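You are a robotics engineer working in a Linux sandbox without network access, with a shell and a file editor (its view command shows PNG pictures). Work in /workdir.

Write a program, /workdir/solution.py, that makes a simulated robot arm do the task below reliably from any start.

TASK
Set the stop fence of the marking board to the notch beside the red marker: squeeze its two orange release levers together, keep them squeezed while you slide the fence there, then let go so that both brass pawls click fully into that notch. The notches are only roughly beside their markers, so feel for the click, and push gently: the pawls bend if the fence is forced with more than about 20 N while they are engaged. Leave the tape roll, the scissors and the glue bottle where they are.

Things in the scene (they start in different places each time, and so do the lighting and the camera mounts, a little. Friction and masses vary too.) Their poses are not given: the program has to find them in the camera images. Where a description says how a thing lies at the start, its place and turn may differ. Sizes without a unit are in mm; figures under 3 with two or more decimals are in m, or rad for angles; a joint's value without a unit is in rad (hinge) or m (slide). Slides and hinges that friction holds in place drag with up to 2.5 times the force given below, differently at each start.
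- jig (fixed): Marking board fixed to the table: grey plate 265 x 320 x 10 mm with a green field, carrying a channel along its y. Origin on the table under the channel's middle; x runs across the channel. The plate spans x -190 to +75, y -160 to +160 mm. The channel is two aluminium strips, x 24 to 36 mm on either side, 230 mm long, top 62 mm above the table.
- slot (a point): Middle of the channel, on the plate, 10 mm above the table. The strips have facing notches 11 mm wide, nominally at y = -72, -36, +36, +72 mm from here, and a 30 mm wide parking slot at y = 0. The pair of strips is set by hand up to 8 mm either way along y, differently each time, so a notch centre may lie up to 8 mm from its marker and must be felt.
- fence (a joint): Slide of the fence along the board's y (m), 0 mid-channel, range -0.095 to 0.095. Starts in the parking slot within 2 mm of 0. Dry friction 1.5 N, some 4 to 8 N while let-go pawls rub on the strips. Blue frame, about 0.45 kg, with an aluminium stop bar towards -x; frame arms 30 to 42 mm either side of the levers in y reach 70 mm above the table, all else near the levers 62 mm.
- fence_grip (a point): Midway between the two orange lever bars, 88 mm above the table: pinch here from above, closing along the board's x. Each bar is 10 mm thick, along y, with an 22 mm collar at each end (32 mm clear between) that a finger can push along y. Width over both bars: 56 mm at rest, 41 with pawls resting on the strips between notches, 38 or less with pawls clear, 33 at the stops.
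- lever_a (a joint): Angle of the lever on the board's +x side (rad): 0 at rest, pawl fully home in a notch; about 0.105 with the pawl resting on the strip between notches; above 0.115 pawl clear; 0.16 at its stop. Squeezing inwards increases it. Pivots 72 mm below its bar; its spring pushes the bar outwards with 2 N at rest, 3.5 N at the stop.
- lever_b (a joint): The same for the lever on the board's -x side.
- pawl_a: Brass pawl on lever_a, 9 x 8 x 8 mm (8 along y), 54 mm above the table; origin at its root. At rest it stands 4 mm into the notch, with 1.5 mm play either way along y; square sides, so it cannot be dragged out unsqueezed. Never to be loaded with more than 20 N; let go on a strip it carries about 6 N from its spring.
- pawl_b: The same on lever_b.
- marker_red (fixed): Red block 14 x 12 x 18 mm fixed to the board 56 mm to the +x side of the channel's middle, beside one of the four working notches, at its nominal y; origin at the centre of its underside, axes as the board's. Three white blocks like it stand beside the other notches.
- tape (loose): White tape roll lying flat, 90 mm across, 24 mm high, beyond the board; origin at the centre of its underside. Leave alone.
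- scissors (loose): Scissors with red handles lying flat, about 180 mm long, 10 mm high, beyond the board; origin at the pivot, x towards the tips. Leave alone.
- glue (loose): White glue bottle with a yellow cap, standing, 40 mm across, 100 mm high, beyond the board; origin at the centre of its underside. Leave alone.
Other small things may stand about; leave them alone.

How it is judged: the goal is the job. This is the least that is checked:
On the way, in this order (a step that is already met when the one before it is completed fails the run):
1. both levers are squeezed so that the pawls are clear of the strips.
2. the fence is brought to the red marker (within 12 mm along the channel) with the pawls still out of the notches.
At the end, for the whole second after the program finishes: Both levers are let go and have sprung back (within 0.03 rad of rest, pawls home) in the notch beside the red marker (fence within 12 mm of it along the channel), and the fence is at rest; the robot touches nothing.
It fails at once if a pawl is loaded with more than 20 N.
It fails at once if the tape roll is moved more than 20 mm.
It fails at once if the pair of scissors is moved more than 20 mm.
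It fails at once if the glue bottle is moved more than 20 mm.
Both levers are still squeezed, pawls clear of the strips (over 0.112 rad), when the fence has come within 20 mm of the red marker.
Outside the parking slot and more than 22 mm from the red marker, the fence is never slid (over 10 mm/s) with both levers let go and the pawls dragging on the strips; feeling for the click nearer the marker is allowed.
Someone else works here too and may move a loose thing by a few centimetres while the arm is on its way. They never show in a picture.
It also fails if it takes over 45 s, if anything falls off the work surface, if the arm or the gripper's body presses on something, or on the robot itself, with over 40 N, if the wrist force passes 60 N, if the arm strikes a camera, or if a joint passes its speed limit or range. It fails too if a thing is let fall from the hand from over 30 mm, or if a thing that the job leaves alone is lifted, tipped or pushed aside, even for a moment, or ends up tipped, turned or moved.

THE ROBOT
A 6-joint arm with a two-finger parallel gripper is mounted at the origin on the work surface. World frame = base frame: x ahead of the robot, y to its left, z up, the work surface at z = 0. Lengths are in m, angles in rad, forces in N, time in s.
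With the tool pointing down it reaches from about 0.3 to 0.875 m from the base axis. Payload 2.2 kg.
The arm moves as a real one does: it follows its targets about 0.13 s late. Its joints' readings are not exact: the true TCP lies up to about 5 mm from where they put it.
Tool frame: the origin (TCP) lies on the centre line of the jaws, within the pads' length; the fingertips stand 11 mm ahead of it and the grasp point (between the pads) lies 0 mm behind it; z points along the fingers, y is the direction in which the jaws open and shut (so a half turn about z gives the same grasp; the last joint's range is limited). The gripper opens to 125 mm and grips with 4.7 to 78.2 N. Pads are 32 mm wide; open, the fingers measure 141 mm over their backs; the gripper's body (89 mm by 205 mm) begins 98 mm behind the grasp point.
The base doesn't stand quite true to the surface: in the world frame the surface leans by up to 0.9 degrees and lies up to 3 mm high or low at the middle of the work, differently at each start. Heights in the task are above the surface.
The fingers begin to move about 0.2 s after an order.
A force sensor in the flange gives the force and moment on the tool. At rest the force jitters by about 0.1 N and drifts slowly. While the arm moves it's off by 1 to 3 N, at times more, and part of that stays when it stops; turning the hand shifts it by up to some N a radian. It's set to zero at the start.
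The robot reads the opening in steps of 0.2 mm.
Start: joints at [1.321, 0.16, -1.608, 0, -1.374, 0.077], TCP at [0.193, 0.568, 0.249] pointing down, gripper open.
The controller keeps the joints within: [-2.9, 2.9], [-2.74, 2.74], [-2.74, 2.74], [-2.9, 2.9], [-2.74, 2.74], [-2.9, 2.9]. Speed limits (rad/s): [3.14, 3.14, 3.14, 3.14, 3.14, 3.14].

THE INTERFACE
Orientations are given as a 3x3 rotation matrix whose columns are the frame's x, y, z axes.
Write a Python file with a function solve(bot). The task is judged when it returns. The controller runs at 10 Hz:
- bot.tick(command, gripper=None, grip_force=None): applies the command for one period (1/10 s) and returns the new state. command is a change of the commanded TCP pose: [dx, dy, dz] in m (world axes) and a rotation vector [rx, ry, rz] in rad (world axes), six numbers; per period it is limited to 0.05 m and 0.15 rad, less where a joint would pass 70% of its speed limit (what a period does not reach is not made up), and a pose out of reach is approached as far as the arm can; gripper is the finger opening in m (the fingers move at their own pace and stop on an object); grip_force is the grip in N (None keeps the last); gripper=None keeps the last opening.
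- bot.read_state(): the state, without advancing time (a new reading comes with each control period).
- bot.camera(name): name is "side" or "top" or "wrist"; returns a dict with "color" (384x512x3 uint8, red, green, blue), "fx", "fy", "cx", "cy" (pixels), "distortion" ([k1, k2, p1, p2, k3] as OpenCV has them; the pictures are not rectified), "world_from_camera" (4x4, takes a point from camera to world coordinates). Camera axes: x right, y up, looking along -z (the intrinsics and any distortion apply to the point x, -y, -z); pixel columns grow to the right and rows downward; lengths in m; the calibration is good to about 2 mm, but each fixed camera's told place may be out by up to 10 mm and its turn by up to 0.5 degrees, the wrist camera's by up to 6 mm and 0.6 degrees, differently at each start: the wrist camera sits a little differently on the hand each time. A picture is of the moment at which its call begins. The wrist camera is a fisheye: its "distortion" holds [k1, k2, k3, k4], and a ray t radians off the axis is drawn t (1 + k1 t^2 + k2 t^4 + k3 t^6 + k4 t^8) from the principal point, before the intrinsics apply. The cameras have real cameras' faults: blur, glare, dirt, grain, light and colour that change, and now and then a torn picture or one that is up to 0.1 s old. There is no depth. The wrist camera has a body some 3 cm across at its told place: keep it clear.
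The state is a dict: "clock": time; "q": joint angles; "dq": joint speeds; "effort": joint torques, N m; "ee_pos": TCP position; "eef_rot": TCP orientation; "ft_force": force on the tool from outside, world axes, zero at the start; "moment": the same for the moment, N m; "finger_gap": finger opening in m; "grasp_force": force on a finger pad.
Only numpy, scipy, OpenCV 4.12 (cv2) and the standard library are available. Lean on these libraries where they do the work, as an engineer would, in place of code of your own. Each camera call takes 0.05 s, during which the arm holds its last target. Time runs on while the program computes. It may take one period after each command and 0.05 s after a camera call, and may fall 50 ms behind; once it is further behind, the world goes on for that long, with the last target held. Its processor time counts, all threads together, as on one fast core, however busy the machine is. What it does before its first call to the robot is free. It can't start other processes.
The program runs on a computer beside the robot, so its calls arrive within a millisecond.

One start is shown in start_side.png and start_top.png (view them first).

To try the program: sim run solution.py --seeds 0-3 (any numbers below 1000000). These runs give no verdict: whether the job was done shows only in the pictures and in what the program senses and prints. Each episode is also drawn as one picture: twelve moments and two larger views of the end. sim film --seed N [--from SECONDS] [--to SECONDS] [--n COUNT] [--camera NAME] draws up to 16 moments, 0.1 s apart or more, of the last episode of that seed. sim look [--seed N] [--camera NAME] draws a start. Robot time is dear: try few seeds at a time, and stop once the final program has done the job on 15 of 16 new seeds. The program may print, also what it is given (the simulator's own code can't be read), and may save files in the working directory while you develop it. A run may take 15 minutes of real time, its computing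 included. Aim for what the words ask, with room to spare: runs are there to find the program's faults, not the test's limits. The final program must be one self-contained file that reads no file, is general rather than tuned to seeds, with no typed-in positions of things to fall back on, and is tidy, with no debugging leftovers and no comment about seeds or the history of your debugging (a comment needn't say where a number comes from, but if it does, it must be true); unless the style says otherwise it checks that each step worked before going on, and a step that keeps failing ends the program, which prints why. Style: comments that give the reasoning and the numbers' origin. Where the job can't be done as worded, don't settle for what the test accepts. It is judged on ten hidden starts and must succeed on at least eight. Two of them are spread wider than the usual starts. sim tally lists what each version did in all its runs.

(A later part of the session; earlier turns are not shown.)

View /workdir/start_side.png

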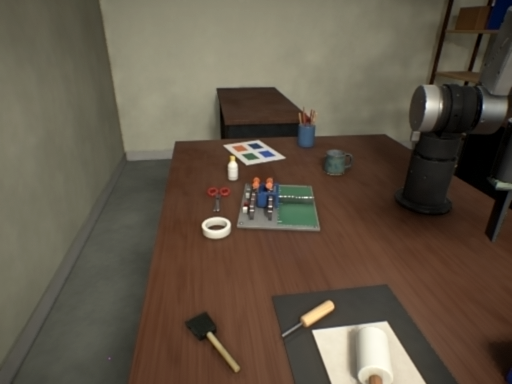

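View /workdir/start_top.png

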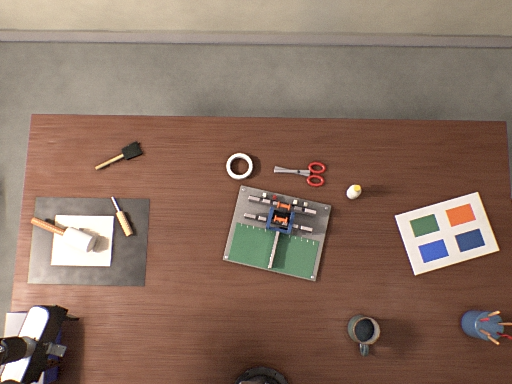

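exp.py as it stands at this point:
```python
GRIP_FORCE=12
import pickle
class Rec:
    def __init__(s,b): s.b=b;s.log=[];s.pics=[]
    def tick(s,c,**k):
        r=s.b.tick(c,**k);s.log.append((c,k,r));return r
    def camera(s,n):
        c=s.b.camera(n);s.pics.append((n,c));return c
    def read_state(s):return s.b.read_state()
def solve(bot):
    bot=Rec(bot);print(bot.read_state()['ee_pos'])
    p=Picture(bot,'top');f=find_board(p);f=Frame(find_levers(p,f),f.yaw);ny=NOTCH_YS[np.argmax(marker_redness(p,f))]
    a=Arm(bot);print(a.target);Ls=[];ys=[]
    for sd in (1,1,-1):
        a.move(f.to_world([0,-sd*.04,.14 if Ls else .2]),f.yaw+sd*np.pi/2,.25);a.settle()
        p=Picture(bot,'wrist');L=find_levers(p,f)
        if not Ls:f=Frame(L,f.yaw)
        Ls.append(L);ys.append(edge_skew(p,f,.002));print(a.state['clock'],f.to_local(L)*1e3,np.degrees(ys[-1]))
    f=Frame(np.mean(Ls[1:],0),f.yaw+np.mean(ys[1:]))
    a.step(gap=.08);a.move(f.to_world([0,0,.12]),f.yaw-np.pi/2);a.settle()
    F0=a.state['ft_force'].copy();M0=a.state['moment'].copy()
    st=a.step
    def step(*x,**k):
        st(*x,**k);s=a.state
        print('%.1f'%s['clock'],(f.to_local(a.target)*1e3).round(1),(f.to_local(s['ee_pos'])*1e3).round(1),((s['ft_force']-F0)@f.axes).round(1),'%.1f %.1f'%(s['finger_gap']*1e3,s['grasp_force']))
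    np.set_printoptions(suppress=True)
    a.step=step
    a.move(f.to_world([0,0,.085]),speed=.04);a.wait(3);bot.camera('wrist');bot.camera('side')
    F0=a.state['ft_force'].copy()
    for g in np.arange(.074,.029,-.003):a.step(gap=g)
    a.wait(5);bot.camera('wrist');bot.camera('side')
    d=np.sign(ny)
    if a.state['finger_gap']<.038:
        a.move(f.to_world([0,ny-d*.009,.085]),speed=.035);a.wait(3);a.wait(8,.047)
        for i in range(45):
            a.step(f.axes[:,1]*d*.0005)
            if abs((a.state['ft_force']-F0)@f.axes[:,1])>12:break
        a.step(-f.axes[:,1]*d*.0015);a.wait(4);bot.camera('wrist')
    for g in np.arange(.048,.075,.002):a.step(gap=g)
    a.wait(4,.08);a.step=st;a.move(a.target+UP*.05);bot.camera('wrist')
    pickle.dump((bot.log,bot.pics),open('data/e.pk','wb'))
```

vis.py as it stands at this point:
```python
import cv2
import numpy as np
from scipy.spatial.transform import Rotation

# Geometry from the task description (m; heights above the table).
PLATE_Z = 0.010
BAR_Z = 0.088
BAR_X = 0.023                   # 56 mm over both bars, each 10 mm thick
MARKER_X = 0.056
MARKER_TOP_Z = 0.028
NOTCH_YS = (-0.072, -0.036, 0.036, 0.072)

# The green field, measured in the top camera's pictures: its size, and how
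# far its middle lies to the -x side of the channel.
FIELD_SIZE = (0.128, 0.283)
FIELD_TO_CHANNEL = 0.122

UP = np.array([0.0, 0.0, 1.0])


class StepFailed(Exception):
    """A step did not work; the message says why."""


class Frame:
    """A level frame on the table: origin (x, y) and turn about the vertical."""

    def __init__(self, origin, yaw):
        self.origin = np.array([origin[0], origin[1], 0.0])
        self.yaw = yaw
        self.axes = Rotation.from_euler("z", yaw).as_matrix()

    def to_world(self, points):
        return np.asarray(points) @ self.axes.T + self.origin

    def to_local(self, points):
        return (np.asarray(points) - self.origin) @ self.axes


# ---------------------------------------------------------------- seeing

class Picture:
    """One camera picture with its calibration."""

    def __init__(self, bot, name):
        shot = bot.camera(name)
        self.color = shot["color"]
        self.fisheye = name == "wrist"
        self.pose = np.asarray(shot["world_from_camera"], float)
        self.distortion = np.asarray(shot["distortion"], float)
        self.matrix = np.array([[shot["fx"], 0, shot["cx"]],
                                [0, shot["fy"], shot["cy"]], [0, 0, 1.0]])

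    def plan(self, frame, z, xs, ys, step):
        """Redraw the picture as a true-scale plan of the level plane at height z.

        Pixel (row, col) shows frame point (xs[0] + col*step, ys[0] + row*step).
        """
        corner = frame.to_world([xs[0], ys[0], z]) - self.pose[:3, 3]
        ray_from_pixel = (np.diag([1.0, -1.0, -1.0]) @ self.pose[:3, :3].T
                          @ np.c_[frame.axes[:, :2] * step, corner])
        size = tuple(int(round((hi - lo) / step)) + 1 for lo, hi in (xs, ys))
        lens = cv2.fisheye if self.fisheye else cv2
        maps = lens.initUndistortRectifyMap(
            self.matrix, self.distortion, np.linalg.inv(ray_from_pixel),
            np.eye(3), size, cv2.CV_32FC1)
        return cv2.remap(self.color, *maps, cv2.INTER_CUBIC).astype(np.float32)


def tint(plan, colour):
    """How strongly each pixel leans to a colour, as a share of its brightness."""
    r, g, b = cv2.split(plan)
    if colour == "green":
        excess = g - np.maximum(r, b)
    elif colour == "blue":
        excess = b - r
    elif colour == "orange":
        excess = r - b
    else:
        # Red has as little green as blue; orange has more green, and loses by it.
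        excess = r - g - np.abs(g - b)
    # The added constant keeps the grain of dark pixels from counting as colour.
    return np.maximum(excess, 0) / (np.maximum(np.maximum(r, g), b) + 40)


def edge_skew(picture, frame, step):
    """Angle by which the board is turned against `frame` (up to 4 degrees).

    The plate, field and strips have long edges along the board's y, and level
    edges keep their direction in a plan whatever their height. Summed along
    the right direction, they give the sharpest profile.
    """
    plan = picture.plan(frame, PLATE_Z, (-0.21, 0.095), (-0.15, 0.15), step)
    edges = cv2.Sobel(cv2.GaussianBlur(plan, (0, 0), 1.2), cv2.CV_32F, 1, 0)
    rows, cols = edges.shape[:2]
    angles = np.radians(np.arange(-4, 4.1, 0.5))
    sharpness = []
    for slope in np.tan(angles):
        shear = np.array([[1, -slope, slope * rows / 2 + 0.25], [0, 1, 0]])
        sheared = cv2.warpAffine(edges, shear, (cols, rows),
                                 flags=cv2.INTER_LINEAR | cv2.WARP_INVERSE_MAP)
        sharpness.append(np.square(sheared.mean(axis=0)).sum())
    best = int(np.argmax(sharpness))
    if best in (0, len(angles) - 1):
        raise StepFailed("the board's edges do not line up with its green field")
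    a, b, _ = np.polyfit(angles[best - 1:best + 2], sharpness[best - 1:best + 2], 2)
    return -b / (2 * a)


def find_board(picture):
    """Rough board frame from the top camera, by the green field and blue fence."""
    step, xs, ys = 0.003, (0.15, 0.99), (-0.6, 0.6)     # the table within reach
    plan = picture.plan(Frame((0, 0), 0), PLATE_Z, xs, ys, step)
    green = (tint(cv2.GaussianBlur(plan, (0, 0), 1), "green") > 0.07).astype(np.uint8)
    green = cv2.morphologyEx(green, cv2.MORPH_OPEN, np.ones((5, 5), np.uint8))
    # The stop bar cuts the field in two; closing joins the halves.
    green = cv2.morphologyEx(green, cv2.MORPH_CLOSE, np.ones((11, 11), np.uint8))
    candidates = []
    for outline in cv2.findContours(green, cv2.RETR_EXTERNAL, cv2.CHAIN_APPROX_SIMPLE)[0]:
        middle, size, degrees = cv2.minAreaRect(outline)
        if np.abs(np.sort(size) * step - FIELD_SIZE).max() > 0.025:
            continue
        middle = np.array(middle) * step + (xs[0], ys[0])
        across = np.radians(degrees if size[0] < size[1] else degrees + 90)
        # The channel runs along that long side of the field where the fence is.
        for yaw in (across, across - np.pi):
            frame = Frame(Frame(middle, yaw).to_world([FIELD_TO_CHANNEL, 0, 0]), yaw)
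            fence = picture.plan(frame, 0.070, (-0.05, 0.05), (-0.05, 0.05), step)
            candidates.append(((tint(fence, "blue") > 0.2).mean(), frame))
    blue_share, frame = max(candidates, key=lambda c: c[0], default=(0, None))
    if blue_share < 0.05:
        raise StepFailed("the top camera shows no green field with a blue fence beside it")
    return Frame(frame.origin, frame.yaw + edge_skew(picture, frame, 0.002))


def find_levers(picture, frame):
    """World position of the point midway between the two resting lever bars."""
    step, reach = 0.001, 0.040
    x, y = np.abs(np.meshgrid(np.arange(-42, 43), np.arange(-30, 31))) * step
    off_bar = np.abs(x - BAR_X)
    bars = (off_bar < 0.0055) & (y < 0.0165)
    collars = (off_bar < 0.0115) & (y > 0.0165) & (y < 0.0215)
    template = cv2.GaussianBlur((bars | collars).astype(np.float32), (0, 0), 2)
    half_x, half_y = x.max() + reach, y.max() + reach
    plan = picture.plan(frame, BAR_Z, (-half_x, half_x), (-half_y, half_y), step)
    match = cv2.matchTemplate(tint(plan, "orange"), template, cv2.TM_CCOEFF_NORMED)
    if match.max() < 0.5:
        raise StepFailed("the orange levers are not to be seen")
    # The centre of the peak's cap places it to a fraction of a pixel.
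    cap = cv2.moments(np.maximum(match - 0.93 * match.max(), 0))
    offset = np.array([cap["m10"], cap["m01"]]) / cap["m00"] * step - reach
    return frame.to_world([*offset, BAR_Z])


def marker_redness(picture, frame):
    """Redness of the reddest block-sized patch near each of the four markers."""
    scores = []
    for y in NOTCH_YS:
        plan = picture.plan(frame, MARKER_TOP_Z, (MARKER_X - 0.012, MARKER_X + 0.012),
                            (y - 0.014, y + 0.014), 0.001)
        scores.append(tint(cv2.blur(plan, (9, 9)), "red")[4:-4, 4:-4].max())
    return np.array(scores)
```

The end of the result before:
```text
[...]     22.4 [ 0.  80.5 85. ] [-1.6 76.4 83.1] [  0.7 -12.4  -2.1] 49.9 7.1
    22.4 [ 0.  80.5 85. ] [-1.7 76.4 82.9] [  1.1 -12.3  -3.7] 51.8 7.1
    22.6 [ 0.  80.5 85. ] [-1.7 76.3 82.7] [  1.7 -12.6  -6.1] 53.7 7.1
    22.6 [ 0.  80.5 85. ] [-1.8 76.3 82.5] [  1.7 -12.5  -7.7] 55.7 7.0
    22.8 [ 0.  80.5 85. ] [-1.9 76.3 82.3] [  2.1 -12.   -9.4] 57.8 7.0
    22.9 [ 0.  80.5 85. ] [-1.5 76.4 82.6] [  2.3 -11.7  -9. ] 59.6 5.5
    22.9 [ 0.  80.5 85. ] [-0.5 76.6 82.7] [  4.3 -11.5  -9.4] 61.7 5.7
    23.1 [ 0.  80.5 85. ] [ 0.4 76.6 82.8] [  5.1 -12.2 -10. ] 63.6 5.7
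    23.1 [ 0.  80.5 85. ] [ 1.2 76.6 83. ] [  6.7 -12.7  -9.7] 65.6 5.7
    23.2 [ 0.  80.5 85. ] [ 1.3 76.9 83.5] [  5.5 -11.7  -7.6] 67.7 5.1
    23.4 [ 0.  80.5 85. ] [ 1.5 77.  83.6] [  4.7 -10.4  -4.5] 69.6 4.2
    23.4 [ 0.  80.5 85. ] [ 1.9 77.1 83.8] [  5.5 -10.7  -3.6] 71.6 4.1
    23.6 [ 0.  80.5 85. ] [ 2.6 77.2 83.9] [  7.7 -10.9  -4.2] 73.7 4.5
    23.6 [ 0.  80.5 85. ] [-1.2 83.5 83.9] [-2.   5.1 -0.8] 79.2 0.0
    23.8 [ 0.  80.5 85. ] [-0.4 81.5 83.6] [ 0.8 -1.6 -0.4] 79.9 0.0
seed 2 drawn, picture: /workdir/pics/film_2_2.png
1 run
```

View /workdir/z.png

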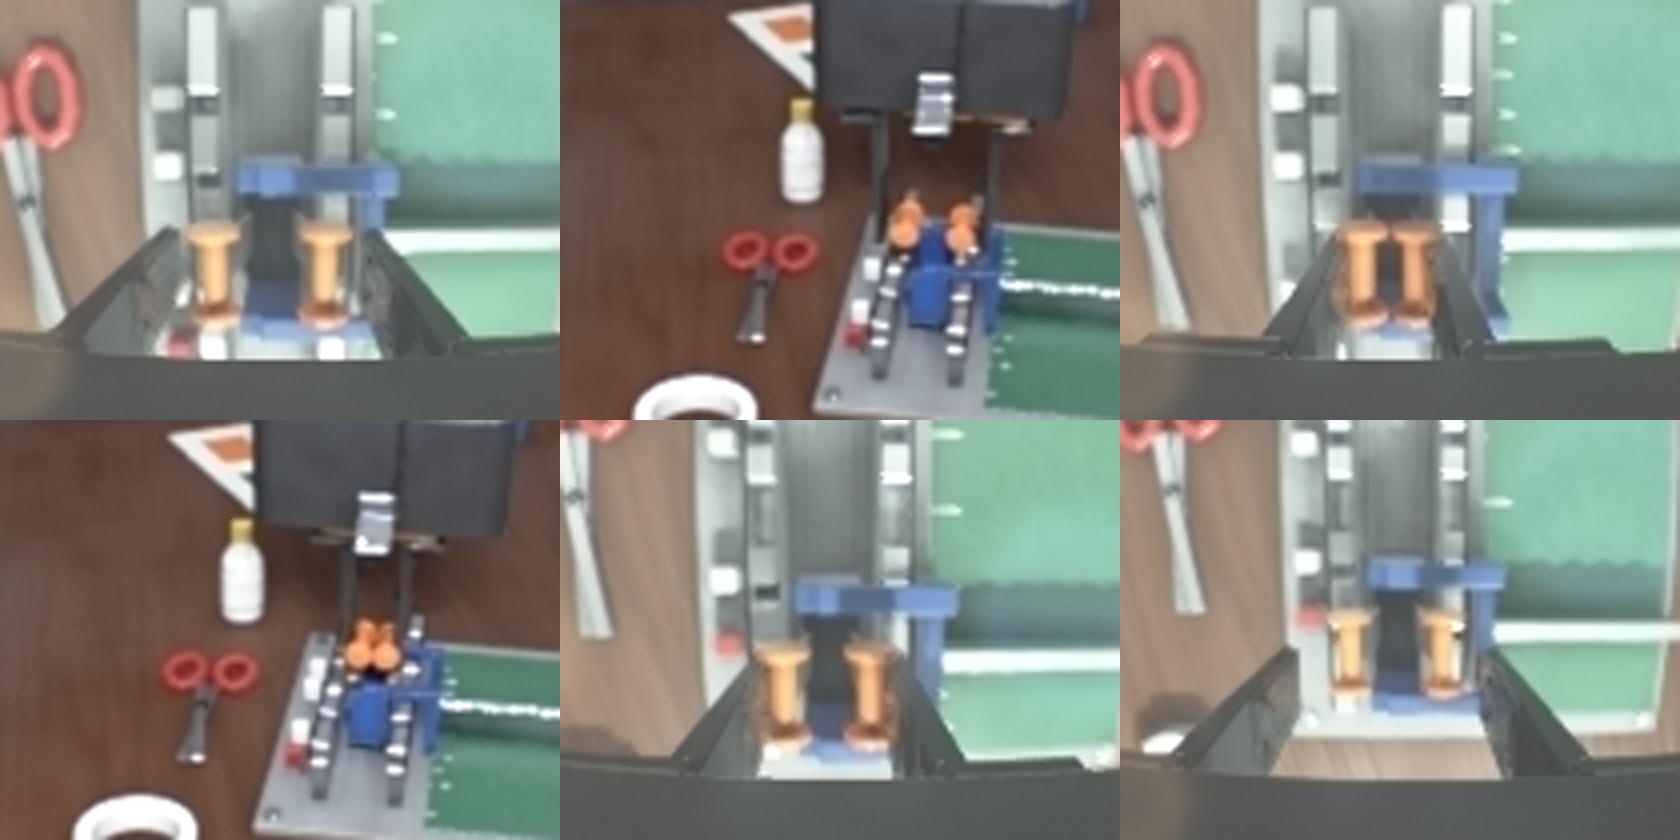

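```bash
cd /workdir; sim film --seed 2 --from 7.3 --to 7.6 --n 2 --camera side; cp $(ls -t pics/* | head -1) z.png; sim film --seed 2 --from 12.4 --to 19 --n 4 --camera wrist;cp $(ls -t pics/* | head -1) z2.png
```

View /workdir/z.png

View /workdir/z2.png

```text
picture: /workdir/pics/part_0_2.png
picture: /workdir/pics/part_1_2.png
```

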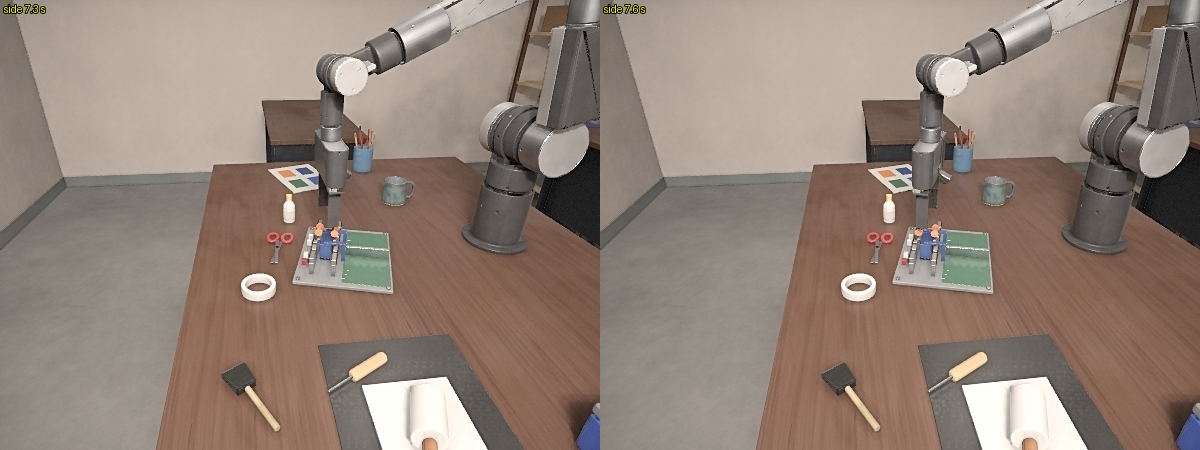

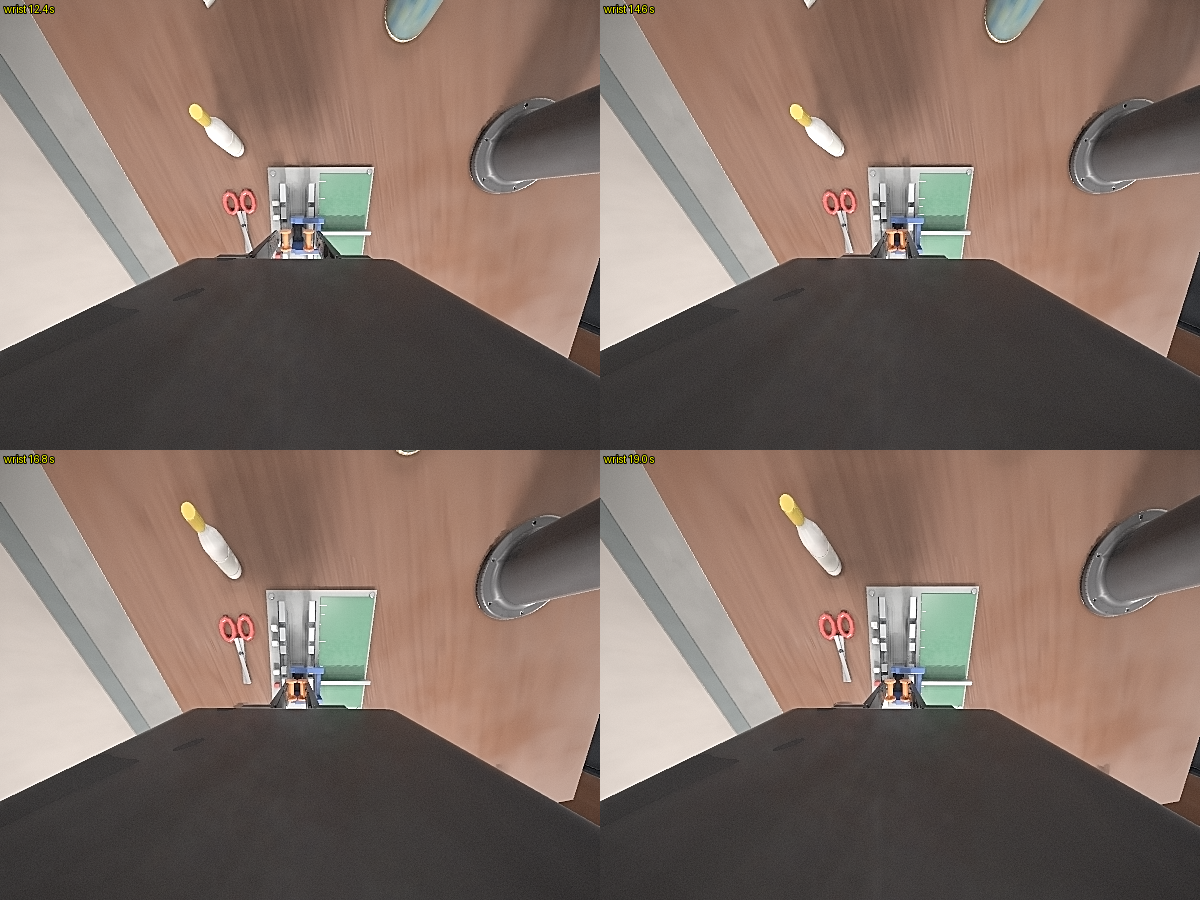

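```bash
cd /workdir; python3 - <<'E'
s=open('exp.py').read()
i=s.index("    F0=a.state['ft_force'].copy();M0")
s=s[:i]+'''    np.set_printoptions(suppress=True)
    for z,y in [(.087,0),(.087,.001),(.087,.002),(.087,.0035),(.087,.006),(.087,-.006),(.087,-.0035),(.087,-.002),(.087,-.001),(.094,-.002),(.094,.002)]:
        a.move(f.to_world([0,y,z]),speed=.05);a.settle();F0=a.state['ft_force'].copy();M0=a.state['moment'].copy()
        print('at',(f.to_local(a.state['ee_pos'])*1e3).round(1),'levers',(f.to_local(find_levers(Picture(bot,'wrist'),f))*1e3).round(1))
        o=[]
        for g in [.068,.062,.056,.05,.044,.038,.038,.038]:
            a.step(gap=g);s=a.state;o.append('%.1f/%.1f/%.1f'%(s['finger_gap']*1e3,s['grasp_force'],(s['ft_force']-F0)@f.axes[:,1]))
        print(*o,((s['ft_force']-F0)@f.axes).round(1),((s['moment']-M0)@f.axes).round(2))
        a.wait(5,.076)
    a.move(a.target+UP*.1)
    pickle.dump((bot.log,bot.pics),open('data/e2.pk','wb'))
'''
s=s.replace("Ls=[];ys=[]","Ls=[];ys=[];a.move(np.array([.5,.6,.3]),0.,.3);a.wait(3);bot.camera('side')")
open('exp2.py','w').write(s)
E
cat vis.py arm.py exp2.py > e2.py; sim run e2.py --seeds 3; python3 -c "
import cv2,pickle
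l,p=pickle.load(open('data/e2.pk','rb'));cv2.imwrite('z.png',cv2.resize(p[1][1]['color'][:300,256:,::-1],None,fx=3,fy=3,interpolation=2))"
```

View /workdir/z.png

```text
seed 3: ran (38.2 s)
  peaks (forces smoothed over 0.04 s; joint_speed as a share of its limit): {'wrist_N': 13.22, 'joint_speed': 0.49}
  printed:
    [0.19059575 0.56367011 0.24387217]
    [0.19061161 0.56366786 0.24389692]
    6.1 [ 0.  0. 88.] 0.10150169177819322
    7.35 [ 0.20423339  0.13913918 88.        ] 0.12804009253759874
    11.6 [ 1.21788385  2.17488919 88.        ] 0.054246445412948714
    at [ 0.3  0.5 87.4] levers [ 0.2  2.1 88. ]
    79.9/0.0/-0.0 79.9/0.0/-0.2 70.2/0.0/-0.1 63.0/0.0/0.1 57.0/1.9/-0.4 51.0/6.1/0.0 45.0/7.0/-0.2 39.0/7.3/-0.3 [-1.  -0.3  8.8] [ 0.04  0.43 -0.05]
    at [-0.2  0.8 86.6] levers [ 0.3  2.2 88. ]
    76.0/0.0/0.1 76.0/0.0/0.0 69.3/0.0/-0.2 63.0/1.5/-1.9 57.0/1.9/-2.5 51.0/5.9/-2.5 45.0/7.0/-2.2 39.0/7.2/-2.1 [-2.  -2.1  6.1] [-0.56  0.5  -0.03]
    at [ 0.   2.5 87.4] levers [ 0.3  2.8 88. ]
    76.0/0.0/-0.4 76.0/0.0/-0.5 69.3/0.0/-0.8 63.0/2.8/0.1 57.0/1.4/-3.6 51.0/4.3/-3.2 45.0/6.5/-2.3 39.0/7.2/-1.7 [-1.6 -1.7  7.5] [-0.45  0.44 -0.06]
    at [-0.2  3.8 86.6] levers [ 0.2  3.1 88. ]
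    76.0/0.0/-0.9 76.0/0.0/-0.8 69.3/0.0/-0.4 63.0/2.9/-0.8 57.0/3.7/-0.5 51.0/4.1/-0.4 45.0/5.2/-0.5 42.9/12.0/-0.1 [-2.7 -0.1 10.6] [0.33 0.72 0.05]
    at [ 0.2  6.3 87.3] levers [ 0.2  3.2 88. ]
    76.0/0.0/0.3 76.0/0.0/0.4 69.3/0.0/0.4 63.0/3.3/0.4 57.0/3.8/0.7 51.0/4.1/0.5 45.0/5.7/1.1 43.3/12.0/0.7 [-3.5  0.7 12.4] [0.29 1.15 0.05]
    at [ 0.  -5.6 86.9] levers [ 0.2  3.1 88. ]
    76.0/0.0/-0.4 76.0/0.0/-0.2 69.3/0.0/-0.2 63.0/3.3/-0.6 57.0/3.9/-0.2 51.0/4.1/-0.0 45.0/5.7/0.9 43.3/12.0/0.3 [-2.9  0.3 12. ] [-0.02  1.03 -0.06]
    at [-0.1 -3.3 86.9] levers [ 0.2  3.1 88. ]
    76.0/0.0/-0.1 76.0/0.0/-0.0 69.3/0.0/-0.5 63.0/3.2/-0.3 57.0/3.9/-0.1 51.0/4.1/0.3 45.0/5.8/-0.1 43.3/12.0/0.2 [-5.2  0.2 11.7] [-0.04  1.21 -0.06]
    at [ 0.2 -1.6 87.1] levers [ 0.1  3.1 88. ]
    76.0/0.0/0.2 76.0/0.0/-0.0 69.3/0.0/-0.1 63.0/3.1/0.7 57.0/3.8/1.2 51.0/4.1/1.0 45.0/5.2/0.4 43.1/12.0/1.2 [-2.3  1.2 13.3] [-0.04  0.73 -0.04]
    at [-0.2 -0.6 86.9] levers [ 0.3  3.  88. ]
    76.0/0.0/0.1 76.0/0.0/0.1 69.3/0.0/0.0 63.0/2.9/0.4 57.0/3.5/0.4 51.0/3.9/0.9 45.0/5.5/1.1 42.5/12.0/0.9 [-4.1  0.9 13.3] [-0.02  1.03 -0.05]
    at [-0.2 -1.3 93.9] levers [ 0.1  3.1 88. ]
    76.0/0.0/0.6 76.0/0.0/0.6 69.3/0.0/1.0 63.0/2.8/0.2 57.0/3.5/0.1 51.0/3.9/0.3 45.0/5.0/1.5 42.3/12.2/1.1 [-3.6  1.1 10.9] [ 0.    0.87 -0.05]
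    at [ 0.1  2.3 94.3] levers [ 0.2  3.  88. ]
    76.0/0.0/-0.3 76.0/0.0/-0.3 69.3/0.0/-0.3 63.0/1.0/-1.7 57.0/1.7/-2.6 51.0/5.2/-2.6 45.0/5.7/-2.1 39.0/6.0/-1.5 [-0.1 -1.5  8.9] [-0.43  0.25 -0.04]
seed 3 drawn, picture: /workdir/pics/film_3_3.png
1 run
```

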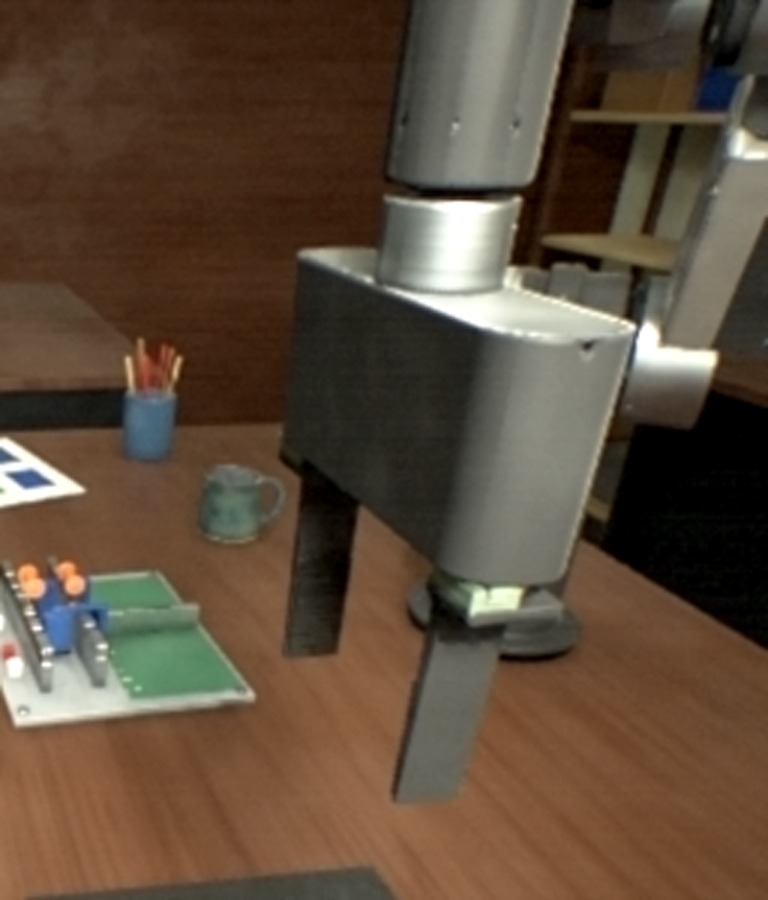

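```bash
cd /workdir; python3 - <<'E'
v=open('vis.py').read()
mid=v[v.index('class StepFailed'):v.index('def find_levers')]
red=v[v.index('def marker_redness'):]
head='''"""Set the marking board's stop fence to the notch beside the red marker.

1. The top camera finds the board roughly.
2. The wrist camera finds the levers from two sides, half a turn apart.
3. The fingers go between the levers' collars, squeeze, and slide the fence to
   the far end of the stretch in which the notch can lie.
4. Half open, they let the pawls onto the strips and push the fence slowly back
   by the collars until the pawls drop in and block it.
5. They let go, and the wrist camera checks that both levers have sprung back.
"""
import cv2
import numpy as np
from scipy.spatial.transform import Rotation

# Geometry from the task description (m; heights above the table).
PLATE_Z = 0.010
FRAME_Z = 0.070
BAR_Z = 0.088
BAR_SPACING = 0.046     # centre to centre at rest: 56 mm over two 10 mm bars
MARKER_X = 0.056
MARKER_TOP_Z = 0.028
NOTCH_YS = (-0.072, -0.036, 0.036, 0.072)

# The green field as seen by the top camera: its size, and how far its middle
# lies to the -x side of the channel.
FIELD_SIZE = (0.128, 0.283)
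FIELD_TO_CHANNEL = 0.122

# TCP heights. The fingertips are 11 mm lower.
TRAVEL_Z = 0.200
LOOK_Z = 0.140          # tips clear the collars (99 mm) and the glue (100 mm)
GRIP_Z = 0.085          # tips about midway between strips (62 mm) and bars (88 mm)

# Finger openings.
OPEN_GAP = 0.084        # 8 mm a side clear of the collars, which span 68 mm
SQUEEZE_GAP = 0.030     # past the levers' stops (33 mm), so both get there
CLEAR_GAP = 0.036       # the pawls are clear at 38 mm or less
# Wider than the bars with the pawls on the strips (41 mm), so the pawls can
# drop, yet narrower than the collars are then (53 mm), so the fingers can push.
FEEL_GAP = 0.047

# Forces (N).
GRIP_FORCE = 12.0       # well above the levers' 3.5 N springs
BLOCKED_FORCE = 11.5    # above the drag with rubbing pawls, 10 N at the very most
MAX_PUSH = 15.0         # the pawls' 20 N, less sensor error and the arm's lag

# The notch lies up to 8 mm from its marker, whose place is reckoned from where
# the fence starts (up to 2 mm off); 1.5 mm more allow for the camera's error.
NOTCH_SPREAD = 0.0115
PAWL_PLAY = 0.003       # from one side of a notch to the other
FEEL_STEP = 0.0005      # per period: six periods for the pawls to drop within the play

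# The pads are as wide as the room between the collars, and in trials slipped in
# from about 1.5 mm either way, so tries 2 mm apart leave no gap.
GRIP_OFFSETS = (0.0, 0.002, -0.002, 0.004, -0.004)

LATEST_RETRY = 32.0     # s; a further attempt must fit into the 45 s allowed

UP = np.array([0.0, 0.0, 1.0])


'''
mid=mid.replace("picture.plan(frame, 0.070,","picture.plan(frame, FRAME_Z,")
lev='''def match_levers(picture, frame, spacings, reach):
    """Correlate a drawing of the two collared bars with the picture's orange.

    Returns one map per bar spacing, in 1 mm steps to `reach` about the origin.
    """
    step = 0.001
    x, y = np.abs(np.meshgrid(np.arange(-42, 43), np.arange(-30, 31))) * step
    half_x, half_y = x.max() + reach, y.max() + reach
    plan = picture.plan(frame, BAR_Z, (-half_x, half_x), (-half_y, half_y), step)
    orange = tint(plan, "orange")
    radius = np.select([y < 0.0165, y < 0.0215], [0.005, 0.011], -step)  # bar, collars
    maps = []
    for spacing in spacings:
        drawing = np.clip((radius - np.abs(x - spacing / 2)) / step + 0.5, 0, 1)
        drawing = cv2.GaussianBlur(drawing.astype(np.float32), (0, 0), 2)
        maps.append(cv2.matchTemplate(orange, drawing, cv2.TM_CCOEFF_NORMED))
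    if np.max(maps) < 0.5:
        raise StepFailed("the orange levers are not to be seen")
    return np.array(maps)


def peak_index(scores):
    """Place of the highest score to a fraction of a step: the centre of its cap."""
    return np.array(center_of_mass(np.maximum(scores - 0.95 * scores.max(), 0)))


def find_levers(picture, frame):
    """World position of the point midway between the two resting lever bars."""
    reach = 0.040       # the top and wrist cameras can disagree by some centimetres
    row, col = peak_index(match_levers(picture, frame, [BAR_SPACING], reach)[0])
    return frame.to_world([col * 0.001 - reach, row * 0.001 - reach, BAR_Z])


def bar_spacing(picture, frame):
    """Distance between the centre lines of the bars, which are near the origin."""
    spacings = np.arange(0.026, 0.055, 0.001)
    scores = match_levers(picture, frame, spacings, 0.015).max(axis=(1, 2))
    return spacings[0] + peak_index(scores)[0] * 0.001


'''
head=head.replace("from scipy.spatial","from scipy.ndimage import center_of_mass\nfrom scipy.spatial")
rest='''

def read_board(picture, guess=None):
    """The levers' position, the board's yaw and the markers' redness."""
    guess = guess or find_board(picture)
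    frame = Frame(find_levers(picture, guess), guess.yaw)
    return frame.origin, frame.yaw + edge_skew(picture, frame), marker_redness(picture, frame)


def readings(bot, camera, read, *args):
    """Three good results of `read`, so that a median outvotes a torn picture."""
    results = []
    for _ in range(8):
        try:
            results.append(read(Picture(bot, camera), *args))
        except StepFailed as failure:
            reason = failure
        if len(results) == 3:
            return results
    raise StepFailed(f"{camera} camera: {reason}")


def survey(bot, camera, guess=None):
    """The board's frame, with its origin under the levers, and the markers' redness."""
    origin, yaw, redness = (np.median(values, axis=0)
                            for values in zip(*readings(bot, camera, read_board, guess)))
    return Frame(origin, yaw), redness


# ---------------------------------------------------------------- moving

def eased(ticks):
    """Shares of a move for each period, starting and ending gently."""
    return np.diff(1 - np.cos(np.linspace(0, np.pi, max(int(np.ceil(ticks)), 4) + 1))) / 2


class Arm:
    """Keeps track of the commanded pose, since the robot only takes changes.

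    The tool points down; `heading` is the direction of its x axis, the side on
    which the wrist camera sits. The jaws close at right angles to it.
    """

    def __init__(self, bot):
        self.bot = bot
        self.state = bot.read_state()
        self.target = np.array(self.state["ee_pos"])
        tool_x = self.state["eef_rot"][:, 0]
        self.heading = np.arctan2(tool_x[1], tool_x[0])

    def step(self, shift=(0, 0, 0), turn=(0, 0, 0), gap=None):
        self.state = self.bot.tick(np.r_[shift, turn].astype(float),
                                   gripper=gap, grip_force=GRIP_FORCE)
        self.target = self.target + shift

    def wait(self, ticks, gap=None):
        for _ in range(ticks):
            self.step(gap=gap)

    def move(self, position, heading=None, speed=0.25, guard=np.inf):
        """Straight move at a mean `speed`; fails if the force changes by over `guard`."""
        shift = position - self.target
        turn = 0.0 if heading is None else heading - self.heading
        free = self.state["ft_force"]
        # A mean turn of 0.09 rad a period peaks just under the controller's 0.15.
        for share in eased(max(np.linalg.norm(shift) / speed * 10, abs(turn) / 0.09)):
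            self.step(shift * share, UP * turn * share)
            if np.linalg.norm(self.state["ft_force"] - free) > guard:
                raise StepFailed("the hand met something on its way")
        self.heading += turn

    def settle(self):
        """In free air: come to rest and trim away what is left of the pose error."""
        wanted = Rotation.from_euler("xz", [np.pi, self.heading])
        for _ in range(4):
            self.wait(3)
            shift = self.target - self.state["ee_pos"]
            turn = (wanted * Rotation.from_matrix(self.state["eef_rot"]).inv()).as_rotvec()
            if np.linalg.norm(shift) < 0.0008 and np.linalg.norm(turn) < 0.004:
                return
            self.target = self.target - shift
            self.step(shift, turn)
        if np.linalg.norm(shift) > 0.003 or np.linalg.norm(turn) > 0.02:
            raise StepFailed("the arm does not reach its target")
        self.wait(2)


class FenceHand:
    """The hand down at the levers, working in the board's axes.

    To be made with the fingers open and free: the force then counts as zero.
    """

    # Give across the channel and upwards, in m per N per period. The bars rise
    # as they swing in and the board is never quite true, which a rigid hand
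    # would turn into load. The arm was measured at about 10 N/mm upwards and
    # less across; with its lag, a period may take off a third of the force.
    GIVE = np.array([5e-5, 0.0, 3e-5])
    FORCE_NOISE = 1.5   # N; smaller readings may be the sensor's error alone
    MAX_GIVE = 0.004    # so that a sensor error cannot walk the fingers off the bars

    def __init__(self, arm, board):
        self.arm, self.board = arm, board
        self.zero = np.array(arm.state["ft_force"])
        self.given = np.zeros(3)
        self.rest_spacing = self.seen_spacing()

    @property
    def force(self):
        return (self.arm.state["ft_force"] - self.zero) @ self.board.axes

    @property
    def y(self):
        return self.board.to_local(self.arm.state["ee_pos"])[1]

    @property
    def lead(self):
        """How far the command is ahead of the hand: some mm under load."""
        return self.board.to_local(self.arm.target)[1] - self.y

    def seen_spacing(self):
        here = Frame(self.arm.state["ee_pos"], self.board.yaw)
        return np.median(readings(self.arm.bot, "wrist", bar_spacing, here))

    def step(self, along=0.0, gap=None):
        """One period: move along the channel and give way in the other directions."""
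        load = self.force - np.clip(self.force, -self.FORCE_NOISE, self.FORCE_NOISE)
        given = np.clip(self.given + self.GIVE * load, -self.MAX_GIVE, self.MAX_GIVE)
        self.arm.step(self.board.axes @ (given - self.given + (0, along, 0)), gap=gap)
        self.given = given

    def set_gap(self, gap, rate=0.005):
        """Move the fingers by `rate` a period, then wait out their delay."""
        start = self.arm.state["finger_gap"]
        for opening in np.linspace(start, gap, int(abs(gap - start) / rate) + 2)[1:]:
            self.step(gap=opening)
        for _ in range(3):
            self.step()

    def stop_pushing(self):
        """Take the load off, so that opening fingers do not drag at the collars."""
        self.step(-self.lead)
        self.step()
        for _ in range(10):
            if abs(self.force[1]) < self.FORCE_NOISE:
                break
            self.step(np.clip(1e-4 * self.force[1], -FEEL_STEP, FEEL_STEP))

    def squeeze(self):
        """Close on the bars. Fingers that land on the collars stop 10 mm short."""
        middle = self.y
        for offset in GRIP_OFFSETS:
            if offset:
                self.set_gap(OPEN_GAP, rate=0.015)
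                self.arm.move(self.arm.target + self.board.axes[:, 1] * (middle + offset - self.y))
            self.set_gap(SQUEEZE_GAP)
            if SQUEEZE_GAP + 0.001 < self.arm.state["finger_gap"] < CLEAR_GAP:
                return
        raise StepFailed("the fingers do not get between the collars to squeeze the levers")

    def slide_to(self, goal):
        """Slide the fence, levers squeezed, at a mean 40 mm/s."""
        # The hand trails its command under load; a second pass makes that up.
        for _ in range(3):
            distance = goal - self.y
            if abs(distance) < 0.001:
                return
            for share in (*eased(abs(distance) / 0.004), 0, 0):
                self.step(distance * share)
                if abs(self.force[1]) > MAX_PUSH:
                    raise StepFailed("the fence jams although the levers are squeezed")
        if abs(goal - self.y) > 0.003:
            raise StepFailed("the fence does not get to the marker")

    def feel_for_notch(self, end):
        """Push the fence towards `end`, pawls on the strips, until it is blocked."""
        self.stop_pushing()
        self.set_gap(FEEL_GAP)
        direction = np.sign(end - self.y)
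        track = [self.y] * 3
        # 15 mm more than the way itself, for the command's lead over the hand.
        for _ in range(int((abs(end - self.y) + 0.015) / FEEL_STEP)):
            self.step(direction * FEEL_STEP)
            push = -direction * self.force[1]
            stalled = abs(self.y - track[-3]) < FEEL_STEP
            if push > (BLOCKED_FORCE if stalled else MAX_PUSH):
                return True
            if direction * (self.y - end) > 0:
                break
            track.append(self.y)
        return False

    def let_go(self):
        self.stop_pushing()
        self.set_gap(OPEN_GAP)

    def levers_home(self):
        """Whether the bars look as far apart as they did before they were touched.

        A pawl left on a strip takes 7.5 mm off; 0.03 rad of one lever is 2.2 mm.
        """
        return self.seen_spacing() > self.rest_spacing - 0.002


# ---------------------------------------------------------------- the job

def locate(arm):
    """The board's frame, with its origin under the levers, and the red marker's y."""
    board, redness = survey(arm.bot, "top")

    # Of the two headings with the jaws across the channel, take first the one to
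    # the left of the arm: half a turn back then passes the last joint's middle.
    bearing = np.arctan2(board.origin[1], board.origin[0])
    heading = bearing + (board.yaw + np.pi / 2 - bearing) % np.pi

    def look(guess, towards, z):
        # Standing 40 mm back keeps the gripper's body from hiding the levers.
        arm.move(Frame(guess.origin, towards).to_world([-0.04, 0, z]), towards)
        arm.settle()
        return survey(arm.bot, "wrist", guess)

    board, _ = look(board, heading, TRAVEL_Z)
    # An error in the camera's mount or in the board's height shifts the two
    # opposite views by opposite amounts, so their mean is free of it.
    one, redness_one = look(board, heading, LOOK_Z)
    other, redness_other = look(board, heading - np.pi, LOOK_Z)
    if np.linalg.norm(one.origin - other.origin) > 0.030:
        raise StepFailed("the two wrist views disagree about the levers")
    board = Frame((one.origin + other.origin) / 2, (one.yaw + other.yaw) / 2)

    redness = redness + redness_one + redness_other
    second, best = np.sort(redness)[-2:]
    if best < 1.5 * second + 0.05:
        raise StepFailed("no marker is clearly the red one")
    return board, NOTCH_YS[int(np.argmax(redness))]


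def reach_levers(arm, board):
    """Bring the open fingers down on either side of the levers."""
    square = (board.yaw - arm.heading) % np.pi - np.pi / 2
    arm.step(gap=OPEN_GAP)
    arm.move(board.to_world([0, 0, LOOK_Z - 0.015]), arm.heading + square, speed=0.08)
    arm.wait(2)
    arm.move(board.to_world([0, 0, GRIP_Z]), speed=0.04, guard=10.0)
    arm.settle()
    return FenceHand(arm, board)


def set_fence(hand, marker_y):
    """Latch the fence beside the marker; a second attempt feels from the other side."""
    for side in (np.sign(marker_y), -np.sign(marker_y)):
        try:
            hand.squeeze()
            hand.slide_to(marker_y + side * NOTCH_SPREAD)
            blocked = hand.feel_for_notch(marker_y - side * (NOTCH_SPREAD + PAWL_PLAY))
            offset = hand.y - marker_y
        finally:
            hand.let_go()
        if hand.levers_home():
            return offset
        reason = "the levers did not spring back" if blocked else "no notch was felt"
        print(f"Attempt failed: {reason}.")
        if hand.arm.state["clock"] > LATEST_RETRY:
            break
    raise StepFailed(reason)


def solve(bot):
    arm = Arm(bot)
    try:
        board, marker_y = locate(arm)
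        offset = set_fence(reach_levers(arm, board), marker_y)
        print(f"Fence latched about {offset * 1000:+.0f} mm from the red marker "
              f"at y = {marker_y * 1000:+.0f} mm; both levers are back at rest.")
    except StepFailed as failure:
        print(f"Giving up: {failure}.")
    arm.move(arm.target + UP * max(LOOK_Z - arm.target[2], 0), speed=0.08)
    arm.wait(2)
'''
s=head+mid+lev+red+rest
s=s.replace("def edge_skew(picture, frame, step):","def edge_skew(picture, frame):").replace("(-0.15, 0.15), step)","(-0.15, 0.15), 0.002)")
s=s.replace("    return Frame(frame.origin, frame.yaw + edge_skew(picture, frame, 0.002))","    return frame").replace("the top camera shows no green field with a blue fence beside it","no green field with a blue fence beside it is to be seen")
open('solution.py','w').write(s)
E
cat > hook.py <<'E'

import pickle
class Rec:
    def __init__(s,b): s.b=b;s.log=[];s.pics=[]
    def tick(s,c,**k): return s.b.tick(c,**k)
    def camera(s,n):
        c=s.b.camera(n);s.pics.append((n,c));return c
    def read_state(s):return s.b.read_state()
LOG=[];PH=['']
np.set_printoptions(suppress=True)
def wrap(n):
    f=getattr(FenceHand,n)
    def g(s,*a,**k):
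        PH[0]=n;r=f(s,*a,**k);print('%.1f'%s.arm.state['clock'],n,r,'y %.1f gap %.1f'%(s.y*1e3,s.arm.state['finger_gap']*1e3),s.force.round(1),(s.given*1e3).round(1));return r
    setattr(FenceHand,n,g)
for n in 'squeeze slide_to feel_for_notch stop_pushing seen_spacing'.split():wrap(n)
_st=FenceHand.step
def st(s,*a,**k):
    _st(s,*a,**k);z=s.arm.state;LOG.append([z['clock'],s.y*1e3,s.lead*1e3,*s.force,z['finger_gap']*1e3,z['grasp_force']])
FenceHand.step=st
_sv=survey
def survey(b,c,g=None):
    f,r=_sv(b,c,g);print('%.1f'%b.read_state()['clock'],c,(f.origin[:2]*1e3).round(1),'%.2f'%np.degrees(f.yaw),r.round(2));return f,r
_solve=solve
def solve(bot):
    b=Rec(bot);_solve(b);n='data/r%d.pk'%int(b.pics[0][1]['world_from_camera'][0][3]*1e6);print(n);pickle.dump((LOG,b.pics),open(n,'wb'))
E
cat solution.py hook.py > dev.py; sim run dev.py --seeds 4-6; python3 -c "import matplotlib"
```

```text
seed 4: ran (25.6 s)
  peaks (forces smoothed over 0.04 s; joint_speed as a share of its limit): {'wrist_N': 12.64, 'joint_speed': 0.46}
  printed:
    0.1 top [661.7 -71.8] -17.09 [0.45 0.   0.02 0.  ]
    5.1 wrist [672.2 -68.3] -16.44 [0.21 0.   0.   0.  ]
    6.8 wrist [672.3 -68.3] -16.33 [0.27 0.   0.   0.  ]
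    11.1 wrist [673.1 -69.3] -16.41 [0.26 0.   0.   0.  ]
    13.3 seen_spacing 0.0455930024017563 y 0.6 gap 84.0 [0. 0. 0.] [0. 0. 0.]
    14.8 squeeze None y 0.0 gap 31.8 [-3.4 -0.9 10.4] [-0.1  0.   1. ]
    17.1 slide_to None y -83.0 gap 31.8 [1.1 3.1 0.6] [-0.3  0.   1.8]
    17.9 stop_pushing None y -82.9 gap 31.8 [1.  1.1 0.6] [-0.3  0.   1.8]
    21.2 feel_for_notch True y -72.4 gap 47.1 [  0.8 -12.1  -3.8] [-1.5  0.   1.5]
    22.1 stop_pushing None y -72.7 gap 47.1 [-1.3 -0.5 -0.1] [-1.5  0.   1.2]
    23.2 seen_spacing 0.04540222792976219 y -76.1 gap 84.0 [-0.3 -0.5 -0.2] [-1.4  0.   0.9]
    Fence latched about -0 mm from the red marker at y = -72 mm; both levers are back at rest.
    data/r330258.pk
seed 5: ran (26.7 s)
  peaks (forces smoothed over 0.04 s; joint_speed as a share of its limit): {'wrist_N': 12.74, 'joint_speed': 0.46}
  printed:
    0.1 top [660.4  -5.1] -9.16 [0.43 0.   0.04 0.  ]
    4.9 wrist [667.1   2.5] -8.88 [0.29 0.03 0.02 0.02]
    7.2 wrist [666.9   2.4] -8.89 [0.33 0.03 0.02 0.02]
    11.2 wrist [661.7  -4.7] -9.03 [0.28 0.03 0.05 0.01]
    13.9 seen_spacing 0.0446339059750437 y -0.3 gap 84.0 [0. 0. 0.] [0. 0. 0.]
    15.4 squeeze None y -0.1 gap 31.8 [-3.2  0.2 10. ] [-0.2  0.   1.2]
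    17.8 slide_to None y -83.4 gap 31.8 [ 3.2  3.4 -5.4] [1.1 0.  0.5]
    18.6 stop_pushing None y -83.6 gap 31.8 [-0.2  0.5  2.8] [1.5 0.  0.1]
    22.4 feel_for_notch True y -71.0 gap 47.1 [ -0.9 -12.   -3. ] [2.3 0.  0.3]
    23.2 stop_pushing None y -71.3 gap 47.1 [-1.1 -0.6 -0.4] [2.3 0.  0.2]
    24.4 seen_spacing 0.04414943960012693 y -74.9 gap 84.0 [-1.  -0.5  0.1] [ 2.2  0.  -0.2]
    Fence latched about +1 mm from the red marker at y = -72 mm; both levers are back at rest.
    data/r326303.pk
seed 6: ran (25.7 s)
  peaks (forces smoothed over 0.04 s; joint_speed as a share of its limit): {'wrist_N': 11.95, 'joint_speed': 0.46}
  printed:
    0.1 top [641.9  60.7] -4.68 [0.08 0.49 0.08 0.09]
    4.7 wrist [645.5  65.6] -4.41 [0.   0.11 0.   0.  ]
    7.0 wrist [645.5  65.4] -4.65 [0.   0.18 0.   0.  ]
    11.4 wrist [644.4  71.8] -4.39 [0.   0.16 0.   0.  ]
    13.6 seen_spacing 0.04789496570337576 y -0.1 gap 84.0 [0. 0. 0.] [0. 0. 0.]
    15.2 squeeze None y -0.4 gap 31.8 [-2.3 -0.3 10.3] [-0.1  0.   1. ]
    16.6 slide_to None y -47.0 gap 31.8 [ 3.9  2.2 -4.4] [0.4 0.  1.5]
    17.6 stop_pushing None y -47.0 gap 31.8 [-0.6  1.   1.8] [1.  0.  1.1]
    21.6 feel_for_notch True y -34.1 gap 47.1 [  1.5 -11.5   1.9] [0.7 0.  0.9]
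    22.2 stop_pushing None y -34.4 gap 47.1 [ 0.7 -0.5  2.2] [0.7 0.  1.1]
    23.4 seen_spacing 0.047404004515233786 y -36.8 gap 84.0 [-0.3  0.2  0.2] [0.7 0.  1.1]
    Fence latched about +2 mm from the red marker at y = -36 mm; both levers are back at rest.
    data/r368844.pk
seed 4 drawn, picture: /workdir/pics/film_6_4.png
seed 5 drawn, picture: /workdir/pics/film_6_5.png
seed 6 drawn, picture: /workdir/pics/film_6_6.png
3 run
Traceback (most recent call last):
  File "<string>", line 1, in <module>
    import matplotlib
ModuleNotFoundError: No module named 'matplotlib'
```

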